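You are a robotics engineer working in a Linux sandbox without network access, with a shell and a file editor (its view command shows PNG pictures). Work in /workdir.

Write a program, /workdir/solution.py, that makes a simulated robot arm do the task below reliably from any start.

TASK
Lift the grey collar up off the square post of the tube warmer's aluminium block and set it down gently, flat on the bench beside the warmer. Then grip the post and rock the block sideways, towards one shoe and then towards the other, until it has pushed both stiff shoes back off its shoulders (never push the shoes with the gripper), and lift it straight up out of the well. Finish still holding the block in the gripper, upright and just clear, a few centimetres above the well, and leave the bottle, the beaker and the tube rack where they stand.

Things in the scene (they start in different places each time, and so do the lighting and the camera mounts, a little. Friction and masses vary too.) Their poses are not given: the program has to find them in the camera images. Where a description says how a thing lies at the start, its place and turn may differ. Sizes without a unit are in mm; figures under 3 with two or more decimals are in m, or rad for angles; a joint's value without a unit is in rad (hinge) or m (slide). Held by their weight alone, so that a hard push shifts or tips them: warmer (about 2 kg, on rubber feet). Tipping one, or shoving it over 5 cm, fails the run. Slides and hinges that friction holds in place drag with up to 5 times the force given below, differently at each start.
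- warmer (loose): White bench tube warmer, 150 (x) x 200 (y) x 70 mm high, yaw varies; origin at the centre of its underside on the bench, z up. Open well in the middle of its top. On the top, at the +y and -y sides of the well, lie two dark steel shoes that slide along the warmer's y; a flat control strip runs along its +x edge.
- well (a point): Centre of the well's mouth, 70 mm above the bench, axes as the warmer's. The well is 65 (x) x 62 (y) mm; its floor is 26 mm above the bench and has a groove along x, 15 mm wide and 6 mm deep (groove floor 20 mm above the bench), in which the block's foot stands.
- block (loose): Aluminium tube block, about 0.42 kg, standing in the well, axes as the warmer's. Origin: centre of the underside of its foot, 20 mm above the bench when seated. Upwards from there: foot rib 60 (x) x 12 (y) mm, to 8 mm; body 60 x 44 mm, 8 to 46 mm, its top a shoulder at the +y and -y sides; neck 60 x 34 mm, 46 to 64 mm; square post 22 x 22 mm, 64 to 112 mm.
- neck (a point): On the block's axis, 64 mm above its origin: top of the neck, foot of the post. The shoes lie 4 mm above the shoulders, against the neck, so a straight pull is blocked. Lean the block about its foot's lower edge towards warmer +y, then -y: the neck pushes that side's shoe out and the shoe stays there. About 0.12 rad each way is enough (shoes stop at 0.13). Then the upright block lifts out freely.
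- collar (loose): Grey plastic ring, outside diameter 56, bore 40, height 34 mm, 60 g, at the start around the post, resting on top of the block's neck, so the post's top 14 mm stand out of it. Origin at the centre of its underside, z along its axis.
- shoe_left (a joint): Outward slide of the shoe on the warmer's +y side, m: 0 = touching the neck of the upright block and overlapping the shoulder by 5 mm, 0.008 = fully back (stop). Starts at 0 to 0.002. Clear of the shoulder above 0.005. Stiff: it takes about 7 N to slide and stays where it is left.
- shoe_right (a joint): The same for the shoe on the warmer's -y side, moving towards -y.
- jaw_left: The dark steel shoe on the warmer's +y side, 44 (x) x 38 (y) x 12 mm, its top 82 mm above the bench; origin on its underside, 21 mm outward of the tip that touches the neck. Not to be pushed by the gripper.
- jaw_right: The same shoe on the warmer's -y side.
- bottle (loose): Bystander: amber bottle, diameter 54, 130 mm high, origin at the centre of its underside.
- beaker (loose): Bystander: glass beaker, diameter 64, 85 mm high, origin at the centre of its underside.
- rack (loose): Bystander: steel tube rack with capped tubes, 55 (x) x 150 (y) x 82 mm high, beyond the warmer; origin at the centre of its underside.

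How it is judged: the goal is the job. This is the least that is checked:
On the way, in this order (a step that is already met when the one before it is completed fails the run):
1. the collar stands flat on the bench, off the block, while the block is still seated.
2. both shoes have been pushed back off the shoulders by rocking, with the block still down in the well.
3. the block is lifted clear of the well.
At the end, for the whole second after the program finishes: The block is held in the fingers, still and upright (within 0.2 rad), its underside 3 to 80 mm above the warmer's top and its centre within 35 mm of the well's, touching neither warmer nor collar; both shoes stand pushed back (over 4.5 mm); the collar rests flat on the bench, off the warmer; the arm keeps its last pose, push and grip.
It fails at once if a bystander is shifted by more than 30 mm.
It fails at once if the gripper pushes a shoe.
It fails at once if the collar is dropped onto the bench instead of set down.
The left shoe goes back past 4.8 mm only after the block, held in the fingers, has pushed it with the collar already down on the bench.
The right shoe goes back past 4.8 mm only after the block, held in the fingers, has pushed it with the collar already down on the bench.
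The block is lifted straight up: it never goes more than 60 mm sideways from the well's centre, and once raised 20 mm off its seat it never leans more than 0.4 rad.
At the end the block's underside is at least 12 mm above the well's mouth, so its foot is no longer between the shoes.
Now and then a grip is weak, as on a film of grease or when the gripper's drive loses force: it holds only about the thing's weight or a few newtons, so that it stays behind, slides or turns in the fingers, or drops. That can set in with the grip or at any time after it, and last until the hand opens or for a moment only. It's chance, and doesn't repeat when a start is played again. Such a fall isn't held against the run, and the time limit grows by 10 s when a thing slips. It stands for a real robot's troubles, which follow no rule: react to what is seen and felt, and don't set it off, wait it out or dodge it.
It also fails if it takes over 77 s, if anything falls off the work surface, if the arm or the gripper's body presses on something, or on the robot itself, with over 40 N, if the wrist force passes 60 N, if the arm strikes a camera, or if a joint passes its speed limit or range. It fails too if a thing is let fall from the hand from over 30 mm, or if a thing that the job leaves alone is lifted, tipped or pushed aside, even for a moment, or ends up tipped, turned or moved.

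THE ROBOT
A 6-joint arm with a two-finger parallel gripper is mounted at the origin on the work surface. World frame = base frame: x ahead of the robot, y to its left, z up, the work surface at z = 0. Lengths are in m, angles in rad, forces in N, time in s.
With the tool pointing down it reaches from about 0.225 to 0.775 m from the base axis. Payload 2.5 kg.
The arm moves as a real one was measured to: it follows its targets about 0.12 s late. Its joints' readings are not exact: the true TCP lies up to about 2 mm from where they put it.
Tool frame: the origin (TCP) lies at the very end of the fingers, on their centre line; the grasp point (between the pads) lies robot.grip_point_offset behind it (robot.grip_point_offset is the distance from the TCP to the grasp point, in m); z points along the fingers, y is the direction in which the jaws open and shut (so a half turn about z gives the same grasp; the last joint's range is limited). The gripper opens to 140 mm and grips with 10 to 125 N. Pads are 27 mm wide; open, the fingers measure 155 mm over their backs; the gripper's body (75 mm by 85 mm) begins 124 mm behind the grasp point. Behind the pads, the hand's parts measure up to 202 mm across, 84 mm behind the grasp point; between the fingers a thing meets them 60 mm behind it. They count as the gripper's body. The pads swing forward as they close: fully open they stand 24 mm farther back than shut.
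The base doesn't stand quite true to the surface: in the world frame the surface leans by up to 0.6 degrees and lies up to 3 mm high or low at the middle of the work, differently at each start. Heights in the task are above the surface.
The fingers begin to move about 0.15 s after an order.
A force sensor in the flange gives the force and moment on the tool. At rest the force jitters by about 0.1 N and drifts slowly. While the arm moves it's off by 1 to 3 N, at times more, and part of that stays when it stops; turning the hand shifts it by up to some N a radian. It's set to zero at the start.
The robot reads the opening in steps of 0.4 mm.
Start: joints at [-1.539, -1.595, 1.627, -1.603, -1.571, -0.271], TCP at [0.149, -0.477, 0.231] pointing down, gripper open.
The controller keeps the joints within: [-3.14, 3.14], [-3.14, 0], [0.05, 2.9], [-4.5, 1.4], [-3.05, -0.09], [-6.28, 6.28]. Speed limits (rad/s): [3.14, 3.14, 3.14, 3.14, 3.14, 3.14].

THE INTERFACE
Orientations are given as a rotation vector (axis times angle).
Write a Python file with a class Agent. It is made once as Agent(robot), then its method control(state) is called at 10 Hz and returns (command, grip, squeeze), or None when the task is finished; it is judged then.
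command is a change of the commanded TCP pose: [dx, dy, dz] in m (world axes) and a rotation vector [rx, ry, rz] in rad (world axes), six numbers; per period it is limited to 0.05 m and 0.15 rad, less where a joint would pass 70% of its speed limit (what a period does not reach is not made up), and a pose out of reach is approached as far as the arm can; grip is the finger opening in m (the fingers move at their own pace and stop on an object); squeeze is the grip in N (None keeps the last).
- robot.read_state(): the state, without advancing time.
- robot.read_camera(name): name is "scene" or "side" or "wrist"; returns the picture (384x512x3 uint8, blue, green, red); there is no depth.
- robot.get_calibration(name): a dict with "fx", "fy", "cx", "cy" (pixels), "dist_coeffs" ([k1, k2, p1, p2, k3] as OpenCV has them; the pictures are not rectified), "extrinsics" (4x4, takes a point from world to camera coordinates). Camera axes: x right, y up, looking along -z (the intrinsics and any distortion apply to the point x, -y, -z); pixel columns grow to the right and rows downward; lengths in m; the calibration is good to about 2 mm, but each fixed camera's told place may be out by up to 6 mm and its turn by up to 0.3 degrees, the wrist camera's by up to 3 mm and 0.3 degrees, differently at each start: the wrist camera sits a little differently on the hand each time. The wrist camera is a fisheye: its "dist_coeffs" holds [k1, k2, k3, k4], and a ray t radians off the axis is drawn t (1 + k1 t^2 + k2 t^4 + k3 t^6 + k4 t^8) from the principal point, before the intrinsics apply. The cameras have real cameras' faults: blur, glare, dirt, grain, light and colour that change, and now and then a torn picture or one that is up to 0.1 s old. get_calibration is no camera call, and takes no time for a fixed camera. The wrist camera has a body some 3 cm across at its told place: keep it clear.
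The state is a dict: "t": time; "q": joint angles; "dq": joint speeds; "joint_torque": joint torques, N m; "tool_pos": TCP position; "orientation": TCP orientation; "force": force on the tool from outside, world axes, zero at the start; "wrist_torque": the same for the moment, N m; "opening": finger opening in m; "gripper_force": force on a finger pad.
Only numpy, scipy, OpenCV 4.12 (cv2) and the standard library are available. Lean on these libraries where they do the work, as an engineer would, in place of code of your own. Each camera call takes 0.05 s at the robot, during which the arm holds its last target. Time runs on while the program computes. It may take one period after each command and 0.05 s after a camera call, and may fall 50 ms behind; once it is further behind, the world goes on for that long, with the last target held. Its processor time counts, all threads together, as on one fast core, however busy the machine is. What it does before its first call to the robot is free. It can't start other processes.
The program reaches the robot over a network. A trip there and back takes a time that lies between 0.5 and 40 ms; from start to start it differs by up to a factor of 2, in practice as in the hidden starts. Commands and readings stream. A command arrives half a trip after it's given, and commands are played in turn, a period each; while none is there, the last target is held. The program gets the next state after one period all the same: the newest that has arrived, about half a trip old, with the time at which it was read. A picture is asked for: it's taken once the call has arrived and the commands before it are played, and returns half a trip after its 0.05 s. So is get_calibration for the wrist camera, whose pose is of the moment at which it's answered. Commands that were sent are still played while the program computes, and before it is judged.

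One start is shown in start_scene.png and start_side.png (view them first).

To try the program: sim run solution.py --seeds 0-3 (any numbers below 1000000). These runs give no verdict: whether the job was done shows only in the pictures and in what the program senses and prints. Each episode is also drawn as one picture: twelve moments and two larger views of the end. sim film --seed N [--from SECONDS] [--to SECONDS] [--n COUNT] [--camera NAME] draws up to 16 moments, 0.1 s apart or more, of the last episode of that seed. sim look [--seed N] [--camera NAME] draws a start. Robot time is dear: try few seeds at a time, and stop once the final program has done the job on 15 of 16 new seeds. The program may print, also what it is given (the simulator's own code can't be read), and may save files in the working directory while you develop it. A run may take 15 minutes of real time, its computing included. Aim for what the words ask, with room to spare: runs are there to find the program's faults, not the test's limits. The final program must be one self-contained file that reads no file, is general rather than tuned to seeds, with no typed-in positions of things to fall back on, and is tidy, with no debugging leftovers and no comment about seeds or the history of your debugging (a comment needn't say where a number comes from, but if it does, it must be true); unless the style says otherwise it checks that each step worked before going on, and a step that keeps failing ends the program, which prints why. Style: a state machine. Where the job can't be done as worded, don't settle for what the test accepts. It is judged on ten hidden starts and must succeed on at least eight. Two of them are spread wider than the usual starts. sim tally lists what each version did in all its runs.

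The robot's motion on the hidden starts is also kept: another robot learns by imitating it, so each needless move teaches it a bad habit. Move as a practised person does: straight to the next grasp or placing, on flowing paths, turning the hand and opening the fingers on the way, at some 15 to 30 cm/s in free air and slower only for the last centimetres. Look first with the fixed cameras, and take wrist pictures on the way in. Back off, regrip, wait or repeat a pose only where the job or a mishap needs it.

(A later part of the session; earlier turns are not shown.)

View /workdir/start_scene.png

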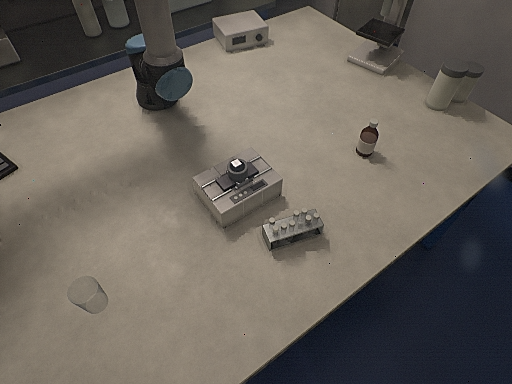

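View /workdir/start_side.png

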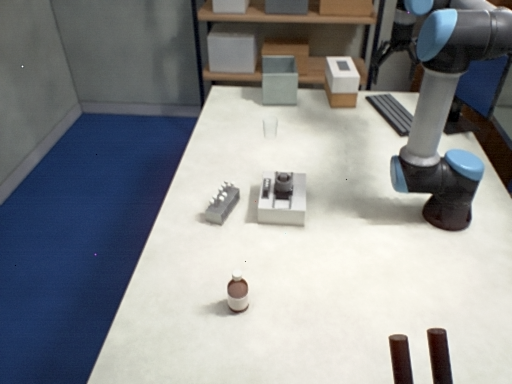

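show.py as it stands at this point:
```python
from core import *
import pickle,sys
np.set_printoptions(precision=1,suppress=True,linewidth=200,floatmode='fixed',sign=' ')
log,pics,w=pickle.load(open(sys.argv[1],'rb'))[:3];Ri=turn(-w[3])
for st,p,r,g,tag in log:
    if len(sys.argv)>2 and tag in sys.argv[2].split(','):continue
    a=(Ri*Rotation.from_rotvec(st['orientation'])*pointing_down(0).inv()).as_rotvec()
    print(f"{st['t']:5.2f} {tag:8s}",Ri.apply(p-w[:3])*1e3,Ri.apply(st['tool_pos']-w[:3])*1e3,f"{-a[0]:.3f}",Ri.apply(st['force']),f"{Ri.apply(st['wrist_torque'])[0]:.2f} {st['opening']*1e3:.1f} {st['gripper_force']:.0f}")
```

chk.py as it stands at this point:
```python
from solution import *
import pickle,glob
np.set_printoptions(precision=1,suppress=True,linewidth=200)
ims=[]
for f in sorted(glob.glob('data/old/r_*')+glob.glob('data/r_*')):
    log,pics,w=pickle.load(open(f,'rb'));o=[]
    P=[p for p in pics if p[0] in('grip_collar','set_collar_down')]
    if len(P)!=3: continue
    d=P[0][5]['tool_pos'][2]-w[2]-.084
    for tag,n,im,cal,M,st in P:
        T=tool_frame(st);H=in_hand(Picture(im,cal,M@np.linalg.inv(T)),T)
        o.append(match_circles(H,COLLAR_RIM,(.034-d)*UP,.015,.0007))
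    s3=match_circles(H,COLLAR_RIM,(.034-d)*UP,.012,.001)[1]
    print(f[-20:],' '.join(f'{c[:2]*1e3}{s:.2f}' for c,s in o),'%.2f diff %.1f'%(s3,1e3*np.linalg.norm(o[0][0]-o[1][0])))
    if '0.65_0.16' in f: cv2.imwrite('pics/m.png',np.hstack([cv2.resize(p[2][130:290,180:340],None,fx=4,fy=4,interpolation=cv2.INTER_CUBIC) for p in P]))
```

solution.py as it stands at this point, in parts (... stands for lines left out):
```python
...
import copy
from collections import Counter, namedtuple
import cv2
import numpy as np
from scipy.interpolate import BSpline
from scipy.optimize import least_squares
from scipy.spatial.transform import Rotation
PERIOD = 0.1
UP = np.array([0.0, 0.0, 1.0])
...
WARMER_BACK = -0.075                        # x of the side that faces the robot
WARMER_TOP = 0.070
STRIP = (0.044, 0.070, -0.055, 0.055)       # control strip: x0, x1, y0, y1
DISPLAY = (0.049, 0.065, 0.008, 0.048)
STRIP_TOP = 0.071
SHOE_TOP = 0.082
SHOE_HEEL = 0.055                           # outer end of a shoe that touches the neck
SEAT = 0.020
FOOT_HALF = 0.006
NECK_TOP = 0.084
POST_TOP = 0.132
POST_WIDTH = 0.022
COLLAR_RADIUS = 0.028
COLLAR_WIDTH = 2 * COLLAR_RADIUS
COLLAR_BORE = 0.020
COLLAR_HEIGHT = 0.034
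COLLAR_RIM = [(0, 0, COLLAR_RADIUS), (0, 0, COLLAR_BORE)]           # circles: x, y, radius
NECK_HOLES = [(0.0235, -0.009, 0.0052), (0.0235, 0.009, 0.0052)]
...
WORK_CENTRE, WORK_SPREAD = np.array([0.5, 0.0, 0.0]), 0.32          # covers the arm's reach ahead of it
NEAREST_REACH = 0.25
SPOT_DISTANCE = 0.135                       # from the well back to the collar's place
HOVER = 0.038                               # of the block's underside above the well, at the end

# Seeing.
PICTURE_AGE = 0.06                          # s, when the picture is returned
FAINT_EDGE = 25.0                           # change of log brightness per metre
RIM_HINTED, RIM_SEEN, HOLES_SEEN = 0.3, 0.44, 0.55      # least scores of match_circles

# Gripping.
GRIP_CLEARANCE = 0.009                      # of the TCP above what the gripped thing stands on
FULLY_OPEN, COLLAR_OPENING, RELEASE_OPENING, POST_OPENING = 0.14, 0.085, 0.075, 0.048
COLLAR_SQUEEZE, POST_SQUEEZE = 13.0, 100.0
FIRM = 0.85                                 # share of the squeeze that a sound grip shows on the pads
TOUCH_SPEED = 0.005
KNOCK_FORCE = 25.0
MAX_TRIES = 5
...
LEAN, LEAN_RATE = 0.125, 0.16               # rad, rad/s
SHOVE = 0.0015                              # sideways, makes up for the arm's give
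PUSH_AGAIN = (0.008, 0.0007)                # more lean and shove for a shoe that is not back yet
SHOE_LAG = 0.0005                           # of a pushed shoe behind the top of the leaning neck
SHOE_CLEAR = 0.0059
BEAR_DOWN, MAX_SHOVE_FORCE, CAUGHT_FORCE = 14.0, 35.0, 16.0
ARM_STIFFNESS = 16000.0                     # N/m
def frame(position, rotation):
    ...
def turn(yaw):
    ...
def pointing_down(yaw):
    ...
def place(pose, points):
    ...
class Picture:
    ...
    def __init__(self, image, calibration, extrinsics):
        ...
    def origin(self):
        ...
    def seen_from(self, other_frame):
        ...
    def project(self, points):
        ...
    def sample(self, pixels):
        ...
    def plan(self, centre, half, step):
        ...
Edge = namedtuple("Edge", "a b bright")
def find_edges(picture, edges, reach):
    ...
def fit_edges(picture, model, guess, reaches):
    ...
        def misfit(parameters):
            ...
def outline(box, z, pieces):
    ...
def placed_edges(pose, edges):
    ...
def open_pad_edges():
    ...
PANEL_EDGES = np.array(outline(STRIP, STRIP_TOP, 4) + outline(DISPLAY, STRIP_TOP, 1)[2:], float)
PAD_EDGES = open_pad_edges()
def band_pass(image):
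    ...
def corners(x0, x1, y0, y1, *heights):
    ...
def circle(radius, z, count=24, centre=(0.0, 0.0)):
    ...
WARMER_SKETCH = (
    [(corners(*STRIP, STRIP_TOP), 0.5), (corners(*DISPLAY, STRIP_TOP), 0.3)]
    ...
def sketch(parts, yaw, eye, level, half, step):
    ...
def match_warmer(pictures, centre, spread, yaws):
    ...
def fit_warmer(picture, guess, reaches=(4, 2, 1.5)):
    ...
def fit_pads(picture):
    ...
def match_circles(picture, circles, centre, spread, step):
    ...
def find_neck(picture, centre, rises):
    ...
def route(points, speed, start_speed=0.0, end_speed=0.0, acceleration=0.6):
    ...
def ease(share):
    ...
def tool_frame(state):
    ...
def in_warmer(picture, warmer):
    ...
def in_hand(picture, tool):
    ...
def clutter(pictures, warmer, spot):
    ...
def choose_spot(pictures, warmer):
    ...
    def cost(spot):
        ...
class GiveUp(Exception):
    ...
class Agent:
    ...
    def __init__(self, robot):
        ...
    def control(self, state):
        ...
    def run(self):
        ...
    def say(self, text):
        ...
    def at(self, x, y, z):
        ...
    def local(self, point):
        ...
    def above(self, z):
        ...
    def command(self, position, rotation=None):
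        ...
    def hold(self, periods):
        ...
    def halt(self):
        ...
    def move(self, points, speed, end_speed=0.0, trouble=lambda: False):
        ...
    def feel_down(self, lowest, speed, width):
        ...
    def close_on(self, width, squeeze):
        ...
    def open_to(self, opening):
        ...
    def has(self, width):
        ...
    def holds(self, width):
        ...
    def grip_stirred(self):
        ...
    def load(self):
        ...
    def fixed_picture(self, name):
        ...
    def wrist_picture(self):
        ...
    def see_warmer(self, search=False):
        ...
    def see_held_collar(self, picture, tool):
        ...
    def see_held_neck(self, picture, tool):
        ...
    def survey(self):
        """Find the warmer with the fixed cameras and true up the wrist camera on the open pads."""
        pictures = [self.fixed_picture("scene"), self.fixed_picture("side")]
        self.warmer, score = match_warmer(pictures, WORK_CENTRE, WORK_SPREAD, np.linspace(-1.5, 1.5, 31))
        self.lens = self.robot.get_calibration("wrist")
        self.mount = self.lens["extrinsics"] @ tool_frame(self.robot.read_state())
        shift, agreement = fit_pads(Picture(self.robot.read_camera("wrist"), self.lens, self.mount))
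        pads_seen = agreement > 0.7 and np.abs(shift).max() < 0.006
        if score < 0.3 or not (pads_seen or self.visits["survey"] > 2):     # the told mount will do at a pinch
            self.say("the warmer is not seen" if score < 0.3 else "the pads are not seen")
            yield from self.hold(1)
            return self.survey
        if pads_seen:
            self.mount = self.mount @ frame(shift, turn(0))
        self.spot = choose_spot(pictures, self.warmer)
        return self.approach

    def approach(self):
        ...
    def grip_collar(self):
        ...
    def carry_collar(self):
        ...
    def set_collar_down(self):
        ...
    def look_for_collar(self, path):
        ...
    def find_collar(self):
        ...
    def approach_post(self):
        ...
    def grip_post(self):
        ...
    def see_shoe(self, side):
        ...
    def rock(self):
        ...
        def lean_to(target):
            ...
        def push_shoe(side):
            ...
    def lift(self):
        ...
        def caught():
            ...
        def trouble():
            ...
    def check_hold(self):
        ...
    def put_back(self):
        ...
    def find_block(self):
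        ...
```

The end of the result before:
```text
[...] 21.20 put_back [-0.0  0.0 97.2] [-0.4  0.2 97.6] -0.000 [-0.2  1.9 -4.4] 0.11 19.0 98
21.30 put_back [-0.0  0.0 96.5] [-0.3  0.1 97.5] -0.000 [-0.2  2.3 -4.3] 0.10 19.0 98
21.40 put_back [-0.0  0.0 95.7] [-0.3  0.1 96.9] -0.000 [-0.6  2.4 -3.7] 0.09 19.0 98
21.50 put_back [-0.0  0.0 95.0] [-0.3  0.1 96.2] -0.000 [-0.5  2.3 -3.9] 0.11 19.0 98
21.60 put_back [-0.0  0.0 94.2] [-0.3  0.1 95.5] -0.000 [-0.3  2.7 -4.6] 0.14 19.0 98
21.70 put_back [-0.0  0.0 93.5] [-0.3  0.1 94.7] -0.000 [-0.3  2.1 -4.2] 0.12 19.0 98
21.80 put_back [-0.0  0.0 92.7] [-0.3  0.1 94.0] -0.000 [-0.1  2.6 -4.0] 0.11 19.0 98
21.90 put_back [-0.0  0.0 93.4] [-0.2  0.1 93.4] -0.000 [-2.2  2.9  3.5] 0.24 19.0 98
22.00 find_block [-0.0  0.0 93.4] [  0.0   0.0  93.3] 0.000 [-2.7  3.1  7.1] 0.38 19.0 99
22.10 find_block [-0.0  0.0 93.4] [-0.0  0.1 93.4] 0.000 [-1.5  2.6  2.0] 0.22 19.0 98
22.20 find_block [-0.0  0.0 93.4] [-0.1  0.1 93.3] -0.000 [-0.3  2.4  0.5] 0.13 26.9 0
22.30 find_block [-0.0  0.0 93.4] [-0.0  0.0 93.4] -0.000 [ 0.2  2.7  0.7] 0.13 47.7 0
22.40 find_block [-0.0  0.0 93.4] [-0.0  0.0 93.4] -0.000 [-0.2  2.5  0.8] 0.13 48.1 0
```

```bash
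cd /workdir; python3 show.py data/r_0.49_-0.05*.pkl | grep -E 'set_|grip_c'; python3 - <<'E'
from solution import *
import pickle,glob
o=[]
for f in sorted(glob.glob('data/old/r_*')+glob.glob('data/r_*')):
    log,pics,w=pickle.load(open(f,'rb'))
    g=[l for l in log if l[4]=='grip_collar'];s=[l for l in log if l[4]=='set_collar_down']
    if s:o.append((round((s[-1][0]['tool_pos'][2]-g[-1][1][2]+.084)*1e3,1),round(float(max(l[0]['force'][2] for l in s)-s[-1][0]['force'][2]))))
print([(float(a),b) for a,b in sorted(o)])
E
```

```text
 3.23 grip_collar [   2.1    1.2  143.5] [   7.1    4.1  166.3] -0.000 [-1.4 -0.0 -0.8] 0.01 85.0 0
 3.40 grip_collar [   0.2    0.2  130.5] [   6.5    3.9  152.6] -0.000 [-0.3 -0.3  0.7] 0.05 85.0 0
 3.50 grip_collar [   0.2    0.2  117.0] [   3.7    1.9  145.4] 0.000 [-1.8 -0.3  1.7] -0.02 85.0 0
 3.60 grip_collar [   0.2    0.2  104.9] [   1.3    0.5  134.1] 0.000 [-1.1 -0.3  0.1] -0.01 85.0 0
 3.70 grip_collar [  0.2   0.2  97.6] [   0.5    0.2  121.1] 0.000 [-1.7 -0.7  0.2] 0.02 85.0 0
 3.80 grip_collar [  0.2   0.2  95.1] [   0.3    0.2  109.1] -0.000 [-1.3 -0.5 -0.5] 0.02 85.0 0
 3.90 grip_collar [  0.2   0.2  95.1] [   0.2    0.3  100.6] -0.000 [-1.3 -0.1 -0.6] 0.01 85.0 0
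 4.00 grip_collar [  0.2   0.2  95.1] [  0.2   0.2  96.5] -0.000 [-1.4 -0.7 -0.6] 0.02 85.0 0
 4.10 grip_collar [  0.2   0.2  95.1] [  0.2   0.2  95.4] -0.000 [-1.2 -0.9 -0.4] 0.01 79.1 0
 4.20 grip_collar [  0.2   0.2  95.1] [  0.2   0.1  95.2] 0.000 [-2.2  1.4  6.1] 1.31 54.5 4
 4.30 grip_collar [  0.2   0.2  95.1] [  0.3   0.1  95.3] 0.000 [-1.4 -0.4  2.7] 0.12 54.1 14
 6.27 set_collar_down [-135.0   63.6   38.1] [-134.5   63.4   60.4] -0.001 [-1.7 -0.3 -1.1] 0.03 54.1 14
 6.43 set_collar_down [-135.0   63.6   30.0] [-135.0   63.7   46.7] -0.000 [-1.7 -0.5 -0.2] 0.02 54.1 14
 6.53 set_collar_down [-135.0   63.6   21.9] [-134.9   63.6   40.2] 0.000 [-2.4 -0.7  0.0] 0.02 54.1 14
 6.63 set_collar_down [-135.0   63.6   15.5] [-135.0   63.6   32.4] 0.000 [-1.5 -0.5  0.0] 0.03 54.1 14
 6.73 set_collar_down [-135.0   63.6   13.1] [-135.0   63.6   24.5] -0.000 [-1.9  0.1 -0.6] 0.01 54.1 14
 6.83 set_collar_down [-135.0   63.6   12.6] [-135.1   63.7   17.9] -0.000 [-2.0 -0.4 -0.9] 0.02 54.1 14
 6.93 set_collar_down [-135.0   63.6   12.1] [-135.1   63.7   14.3] -0.000 [-1.5 -0.1 -0.8] 0.02 54.1 14
 7.03 set_collar_down [-135.0   63.6   11.6] [-135.1   63.7   13.0] -0.000 [-1.3 -0.0 -0.6] 0.01 54.1 14
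 7.13 set_collar_down [-135.0   63.6   11.1] [-135.0   63.7   12.3] -0.000 [-1.2 -0.0 -0.8] 0.01 54.1 14
 7.23 set_collar_down [-135.0   63.6   10.6] [-135.1   63.7   11.7] -0.000 [-1.6  0.1 -0.7] 0.01 54.1 14
 7.33 set_collar_down [-135.0   63.6   10.1] [-135.0   63.7   11.2] -0.000 [-1.5 -0.2 -0.8] 0.02 54.1 14
 7.43 set_collar_down [-135.0   63.6    9.6] [-135.0   63.7   10.7] -0.000 [-1.3 -0.2 -0.6] 0.01 54.1 14
 7.53 set_collar_down [-135.0   63.6    9.1] [-135.0   63.7   10.2] -0.000 [-1.5 -0.3 -0.6] 0.01 54.1 14
 7.63 set_collar_down [-135.0   63.6    8.6] [-135.0   63.7    9.7] -0.000 [-1.3 -0.5 -0.8] 0.02 54.1 14
 7.73 set_collar_down [-135.0   63.6    9.6] [-134.8   63.4    9.6] 0.001 [-3.5  2.0 14.3] 1.17 54.1 15
 7.83 set_collar_down [-135.0   63.6    9.6] [-134.5   63.2    9.6] 0.001 [-4.0  2.3 18.3] 1.43 54.1 16
 7.93 set_collar_down [-135.0   63.6    9.6] [-134.7   63.3    9.7] 0.001 [-0.7 -1.2  2.8] -0.09 54.1 14
 8.03 set_collar_down [-135.0   63.6    9.6] [-134.9   63.5    9.6] 0.000 [-1.4 -0.3 -0.2] 0.03 59.7 0
[(-3.9, 1), (-3.9, 5), (-1.5, 18), (-1.4, 6), (-1.3, 11), (-1.3, 11), (-1.2, 8), (-1.1, 10), (-1.1, 12), (-0.9, 5), (-0.9, 8), (-0.8, 12), (-0.7, 8), (-0.7, 11), (-0.5, 10), (-0.4, 5), (-0.4, 7), (-0.4, 8), (-0.3, 11), (-0.1, 9), (-0.1, 11), (0.5, 9), (0.5, 11), (0.6, 8), (0.7, 7), (0.7, 8), (0.8, 6), (2.8, 32), (19.5, 17)]
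```

```bash
cd /workdir; sed -i 's/score < 0.3 or not/score < WARMER_SEEN or not/; s/if score < 0.3 else/if score < WARMER_SEEN else/; s/^RIM_HINTED, RIM_SEEN/WARMER_SEEN = 0.25                          # least score of match_warmer\n&/; s/ > 2):     # the told mount will do at a pinch/ > 2):    # the told mount will do/' solution.py; python3 -m pyflakes solution.py 2>&1 | head; awk 'length>120{print FILENAME": "FNR}' solution.py; for c in $(grep -oE '\b[A-Z][A-Z_]{2,}\b' solution.py | sort | uniq -c | awk '$1==1{print $2}'); do echo -n "$c "; done; echo; sed -n 1,75p solution.py; sim run solution.py --seeds 1000-1015 | sed 's/peaks (.*limit)//' | grep -v printed
```

```text
INTER_AREA INTER_LINEAR TM_CCOEFF_NORMED TM_CCORR 
"""Take the collar off the tube warmer's block, rock the shoes back and lift the block out."""
import copy
from collections import Counter, namedtuple

import cv2
import numpy as np
from scipy.interpolate import BSpline
from scipy.optimize import least_squares
from scipy.spatial.transform import Rotation

PERIOD = 0.1
UP = np.array([0.0, 0.0, 1.0])

# The warmer and its parts, in the warmer's frame.
WARMER_BACK = -0.075                        # x of the side that faces the robot
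WARMER_TOP = 0.070
STRIP = (0.044, 0.070, -0.055, 0.055)       # control strip: x0, x1, y0, y1
DISPLAY = (0.049, 0.065, 0.008, 0.048)
STRIP_TOP = 0.071
SHOE_TOP = 0.082
SHOE_HEEL = 0.055                           # outer end of a shoe that touches the neck
SEAT = 0.020
FOOT_HALF = 0.006
NECK_TOP = 0.084
POST_TOP = 0.132
POST_WIDTH = 0.022
COLLAR_RADIUS = 0.028
COLLAR_WIDTH = 2 * COLLAR_RADIUS
COLLAR_BORE = 0.020
COLLAR_HEIGHT = 0.034
COLLAR_RIM = [(0, 0, COLLAR_RADIUS), (0, 0, COLLAR_BORE)]           # circles: x, y, radius
NECK_HOLES = [(0.0235, -0.009, 0.0052), (0.0235, 0.009, 0.0052)]

# Where to look and where to work.
WORK_CENTRE, WORK_SPREAD = np.array([0.5, 0.0, 0.0]), 0.32          # covers the arm's reach ahead of it
NEAREST_REACH = 0.25
SPOT_DISTANCE = 0.135                       # from the well back to the collar's place
HOVER = 0.038                               # of the block's underside above the well, at the end

# Seeing.
PICTURE_AGE = 0.06                          # s, when the picture is returned
FAINT_EDGE = 25.0                           # change of log brightness per metre
WARMER_SEEN = 0.25                          # least score of match_warmer
RIM_HINTED, RIM_SEEN, HOLES_SEEN = 0.3, 0.44, 0.55      # least scores of match_circles

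# Gripping.
GRIP_CLEARANCE = 0.009                      # of the TCP above what the gripped thing stands on
FULLY_OPEN, COLLAR_OPENING, RELEASE_OPENING, POST_OPENING = 0.14, 0.085, 0.075, 0.048
COLLAR_SQUEEZE, POST_SQUEEZE = 13.0, 100.0
FIRM = 0.85                                 # share of the squeeze that a sound grip shows on the pads
TOUCH_SPEED = 0.005
KNOCK_FORCE = 25.0
MAX_TRIES = 5

# Rocking.
LEAN, LEAN_RATE = 0.125, 0.16               # rad, rad/s
SHOVE = 0.0015                              # sideways, makes up for the arm's give
PUSH_AGAIN = (0.008, 0.0007)                # more lean and shove for a shoe that is not back yet
SHOE_LAG = 0.0005                           # of a pushed shoe behind the top of the leaning neck
SHOE_CLEAR = 0.0059
BEAR_DOWN, MAX_SHOVE_FORCE, CAUGHT_FORCE = 14.0, 35.0, 16.0
ARM_STIFFNESS = 16000.0                     # N/m


def frame(position, rotation):
    matrix = np.eye(4)
    matrix[:3, :3] = rotation.as_matrix()
    matrix[:3, 3] = position
    return matrix


def turn(yaw):
    return Rotation.from_rotvec(yaw * UP)


seed 1000: ran (18.05 s, 0.09 s of it while the program computed)
  : {'wrist_N': 19.28, 'joint_speed': 0.25}
     11.4 s  left shoe pushed back 6.7 mm
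     13.6 s  right shoe pushed back 6.7 mm
     16.7 s  done: the block is held above the well
seed 1001: ran (18.27 s, 0.11 s of it while the program computed)
  : {'wrist_N': 21.51, 'joint_speed': 0.22}
     11.6 s  left shoe pushed back 6.8 mm
     13.8 s  right shoe pushed back 7.5 mm
     16.9 s  done: the block is held above the well
seed 1002: ran (18.3 s, 0.07 s of it while the program computed)
  : {'wrist_N': 19.48, 'joint_speed': 0.23}
     11.7 s  left shoe pushed back 6.3 mm
     13.8 s  right shoe pushed back 6.5 mm
     16.9 s  done: the block is held above the well
seed 1003: ran (20.74 s, 0.12 s of it while the program computed)
  : {'wrist_N': 19.31, 'joint_speed': 0.23}
     11.5 s  a shoe did not go back
     14.1 s  left shoe pushed back 7.1 mm
     16.2 s  right shoe pushed back 7.6 mm
     19.4 s  done: the block is held above the well
seed 1004: ran (17.82 s, 0.06 s of it while the program computed)
  : {'wrist_N': 19.32, 'joint_speed': 0.21}
     11.2 s  left shoe pushed back 6.9 mm
     13.3 s  right shoe pushed back 7.1 mm
     16.5 s  done: the block is held above the well
seed 1005: ran (18.46 s, 0.07 s of it while the program computed)
  : {'wrist_N': 17.72, 'joint_speed': 0.23}
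     11.8 s  left shoe pushed back 6.9 mm
     14.0 s  right shoe pushed back 6.5 mm
     17.1 s  done: the block is held above the well
seed 1006: ran (24.12 s, 0.22 s of it while the program computed)
  : {'wrist_N': 16.68, 'joint_speed': 0.23}
     11.9 s  left shoe pushed back 6.8 mm
     13.4 s  the grip on the post has gone weak
     16.1 s  right shoe pushed back 6.3 mm
     17.4 s  the grip on the post has gone weak
     18.8 s  putting the block back
     22.8 s  done: the block is held above the well
seed 1007: ran (19.74 s, 0.05 s of it while the program computed)
  : {'wrist_N': 17.72, 'joint_speed': 0.24}
     13.1 s  left shoe pushed back 6.7 mm
     15.2 s  right shoe pushed back 6.3 mm
     18.4 s  done: the block is held above the well
seed 1008: ran (18.41 s, 0.07 s of it while the program computed)
  : {'wrist_N': 21.37, 'joint_speed': 0.23}
     11.8 s  left shoe pushed back 6.8 mm
     13.9 s  right shoe pushed back 7.2 mm
     17.1 s  done: the block is held above the well
seed 1009: ran (17.5 s, 0.07 s of it while the program computed)
  : {'wrist_N': 20.13, 'joint_speed': 0.22}
     10.9 s  left shoe pushed back 6.8 mm
     13.0 s  right shoe pushed back 7.1 mm
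     16.1 s  done: the block is held above the well
seed 1010: ran (18.21 s, 0.06 s of it while the program computed)
  : {'wrist_N': 22.03, 'joint_speed': 0.23}
     11.6 s  left shoe pushed back 6.7 mm
     13.7 s  right shoe pushed back 7.2 mm
     16.9 s  done: the block is held above the well
seed 1011: ran (17.92 s, 0.06 s of it while the program computed)
  : {'wrist_N': 18.6, 'joint_speed': 0.23}
     11.3 s  left shoe pushed back 6.7 mm
     13.4 s  right shoe pushed back 7.2 mm
     16.6 s  done: the block is held above the well
seed 1012: ran (18.43 s, 0.07 s of it while the program computed)
  : {'wrist_N': 19.17, 'joint_speed': 0.27}
     11.8 s  left shoe pushed back 6.4 mm
     13.9 s  right shoe pushed back 7.1 mm
     17.1 s  done: the block is held above the well
seed 1013: ran (17.18 s, 0.07 s of it while the program computed)
  : {'wrist_N': 21.15, 'joint_speed': 0.22}
     10.6 s  left shoe pushed back 6.3 mm
     12.7 s  right shoe pushed back 7.3 mm
     15.8 s  done: the block is held above the well
seed 1014: ran (17.99 s, 0.07 s of it while the program computed)
  : {'wrist_N': 23.89, 'joint_speed': 0.22}
     11.4 s  left shoe pushed back 6.5 mm
     13.5 s  right shoe pushed back 7.8 mm
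     16.6 s  done: the block is held above the well
seed 1015: ran (20.91 s, 0.12 s of it while the program computed)
  : {'wrist_N': 17.01, 'joint_speed': 0.24}
     12.3 s  left shoe pushed back 7.3 mm
     13.7 s  the grip on the post has gone weak
     16.4 s  right shoe pushed back 6.2 mm
     19.6 s  done: the block is held above the well
seed 1000 drawn, picture: /workdir/pics/film_92_1000.png
seed 1001 drawn, picture: /workdir/pics/film_92_1001.png
seed 1002 drawn, picture: /workdir/pics/film_92_1002.png
seed 1003 drawn, picture: /workdir/pics/film_92_1003.png
seed 1004 drawn, picture: /workdir/pics/film_92_1004.png
seed 1005 drawn, picture: /workdir/pics/film_92_1005.png
seed 1006 drawn, picture: /workdir/pics/film_92_1006.png
seed 1007 drawn, picture: /workdir/pics/film_92_1007.png
seed 1008 drawn, picture: /workdir/pics/film_92_1008.png
seed 1009 drawn, picture: /workdir/pics/film_92_1009.png
seed 1010 drawn, picture: /workdir/pics/film_92_1010.png
seed 1011 drawn, picture: /workdir/pics/film_92_1011.png
seed 1012 drawn, picture: /workdir/pics/film_92_1012.png
seed 1013 drawn, picture: /workdir/pics/film_92_1013.png
seed 1014 drawn, picture: /workdir/pics/film_92_1014.png
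seed 1015 drawn, picture: /workdir/pics/film_92_1015.png
16 run
```

```bash
cd /workdir; python3 - <<'E'
import cv2,numpy as np
t=[]
for s in range(1000,1016):
    im=cv2.imread(f'pics/film_92_{s}.png');e=im[675:]
    a=cv2.resize(e[160:290,225:385],None,fx=1.9,fy=1.9,interpolation=cv2.INTER_CUBIC);b=cv2.resize(e[140:330,790:1100],(403,a.shape[0]),interpolation=cv2.INTER_CUBIC)
    c=np.hstack([a,b]);cv2.putText(c,str(s),(4,16),0,.6,(0,255,255),2);t.append(c)
t+=[t[0]*0]*2
cv2.imwrite('pics/m.png',np.vstack([np.hstack(t[i:i+3]) for i in range(0,18,3)]))
E
```

View /workdir/pics/m.png

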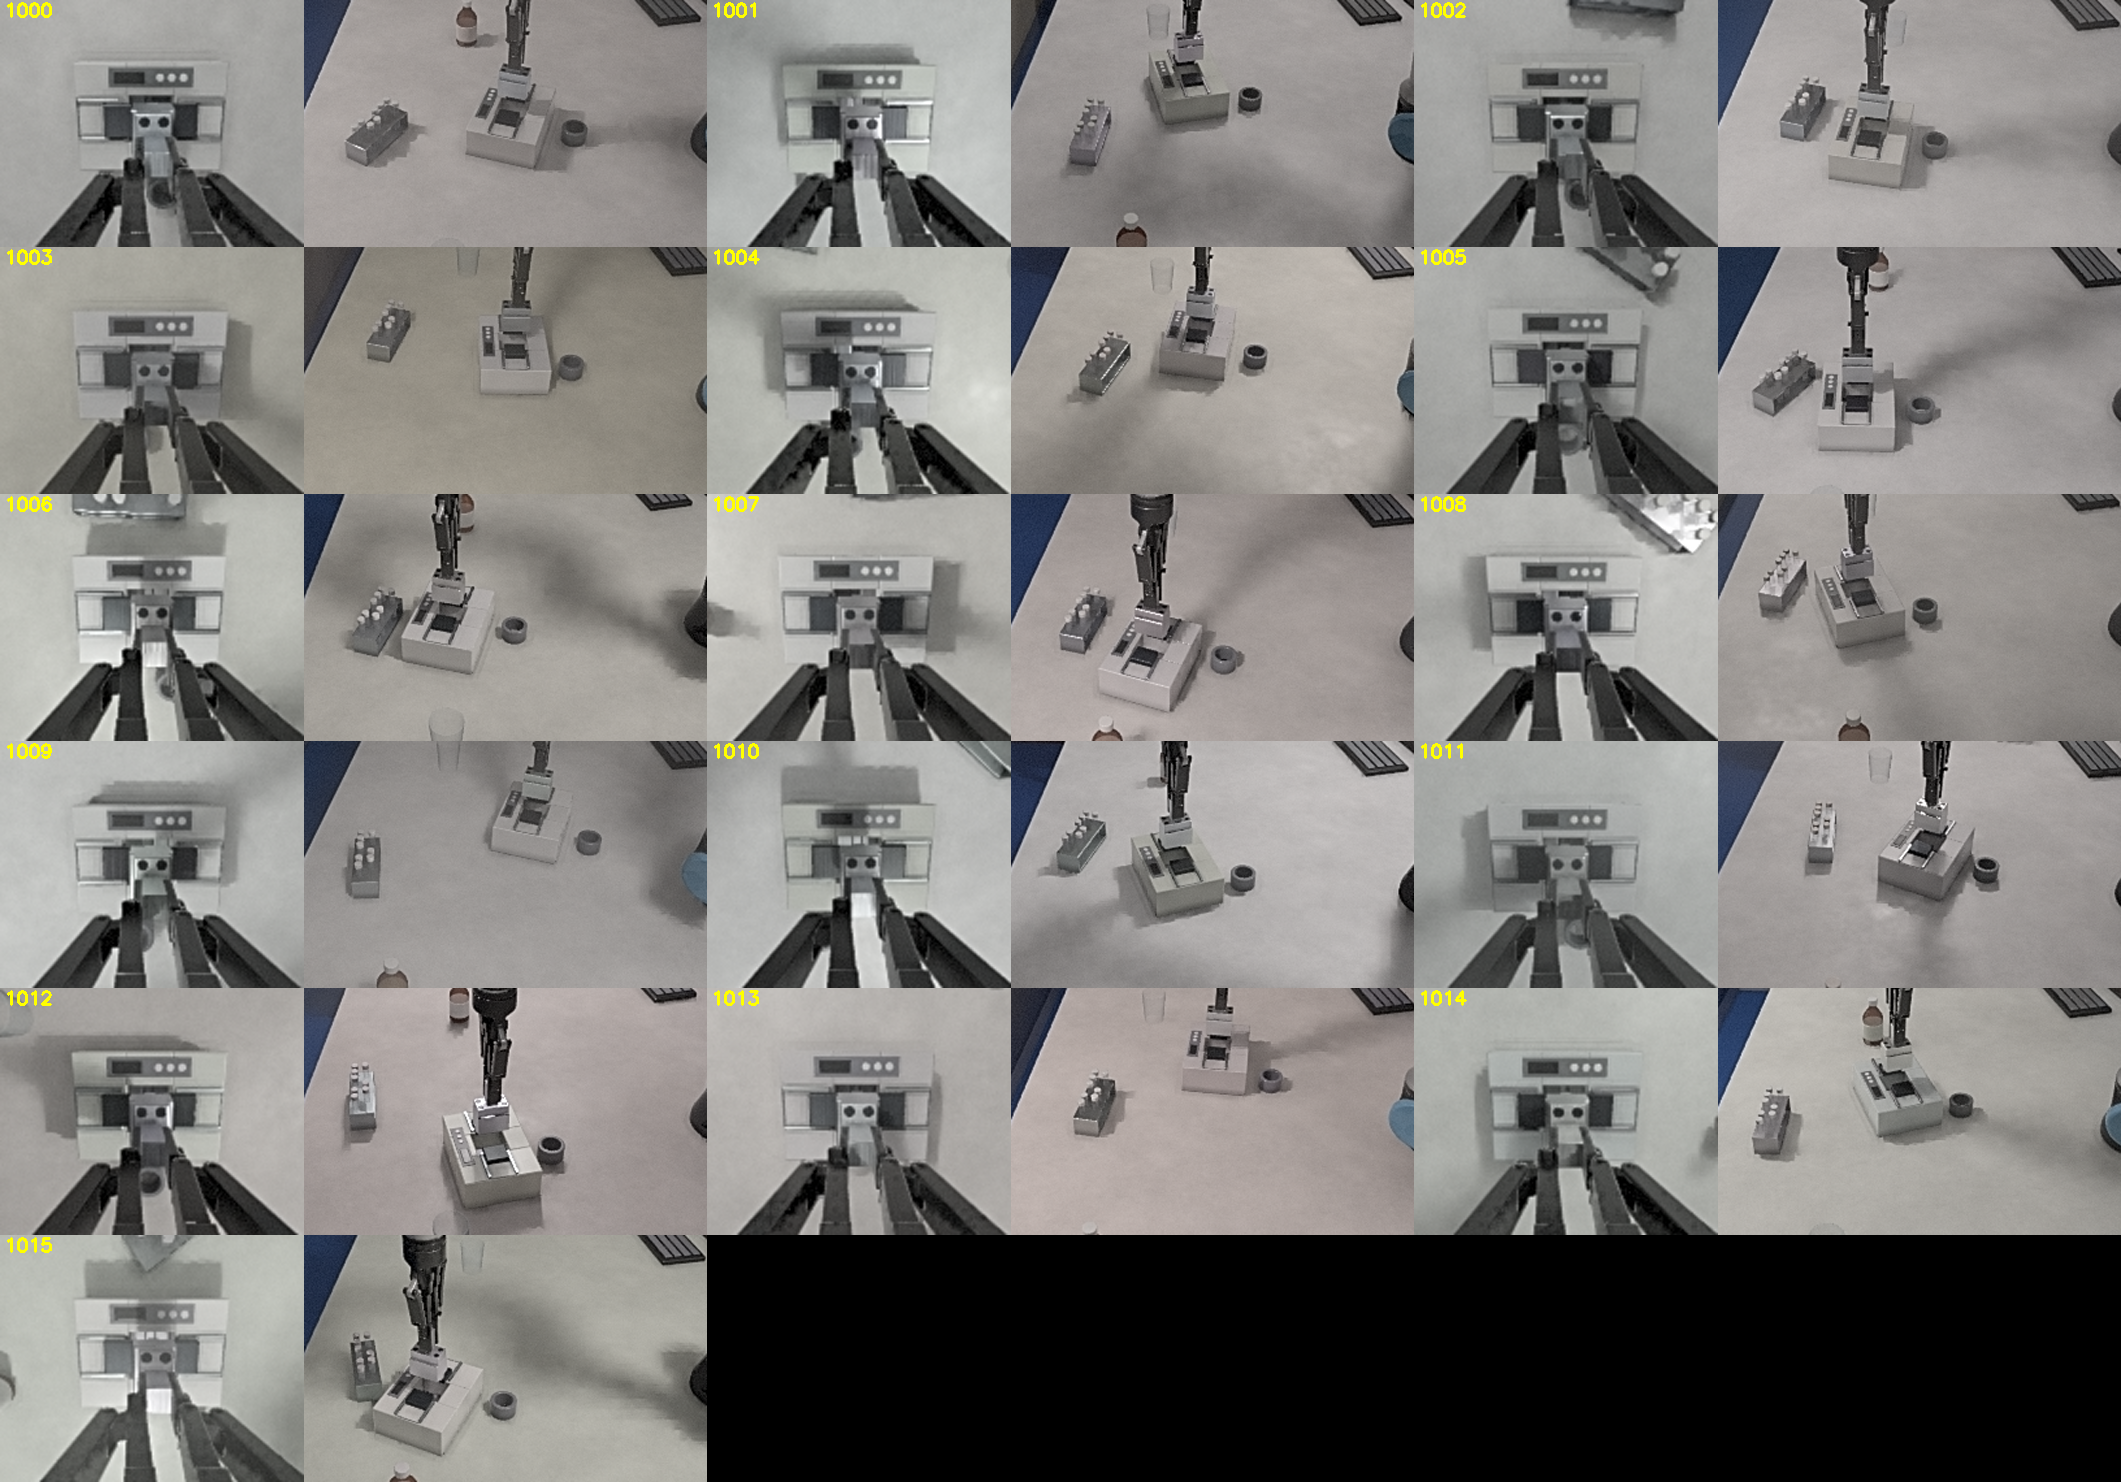

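```bash
cd /workdir; sim tally | tail -8; grep -nE 'seed|pickle|open\(' solution.py; wc -l solution.py
```

```text
version 11, dev.py: 2 runs, on seeds 61-62; peak wrist force 21 N, highest fall 70 mm, largest shift of a thing to be left alone 0 mm
version 12, dev.py: 1 runs, on seeds 63; peak wrist force 18 N, highest fall 12 mm, largest shift of a thing to be left alone 0 mm
version 13, dev.py: 1 runs, on seeds 64; peak wrist force 19 N, highest fall 0 mm, largest shift of a thing to be left alone 0 mm
version 14, dev.py: 1 runs, on seeds 65; peak wrist force 18 N, highest fall 0 mm, largest shift of a thing to be left alone 0 mm
version 15, dev.py: 2 runs, on seeds 66-67; peak wrist force 18 N, highest fall 67 mm, largest shift of a thing to be left alone 0 mm
version 16, dev.py: 1 runs, on seeds 68; peak wrist force 19 N, highest fall 0 mm, largest shift of a thing to be left alone 0 mm
version 17, dev.py: 2 runs, on seeds 70-71; peak wrist force 22 N, highest fall 0 mm, largest shift of a thing to be left alone 0 mm
version 18, solution.py as it stands: 16 runs, on seeds 1000-1015; peak wrist force 24 N, highest fall 0 mm, largest shift of a thing to be left alone 0 mm
781 solution.py
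```

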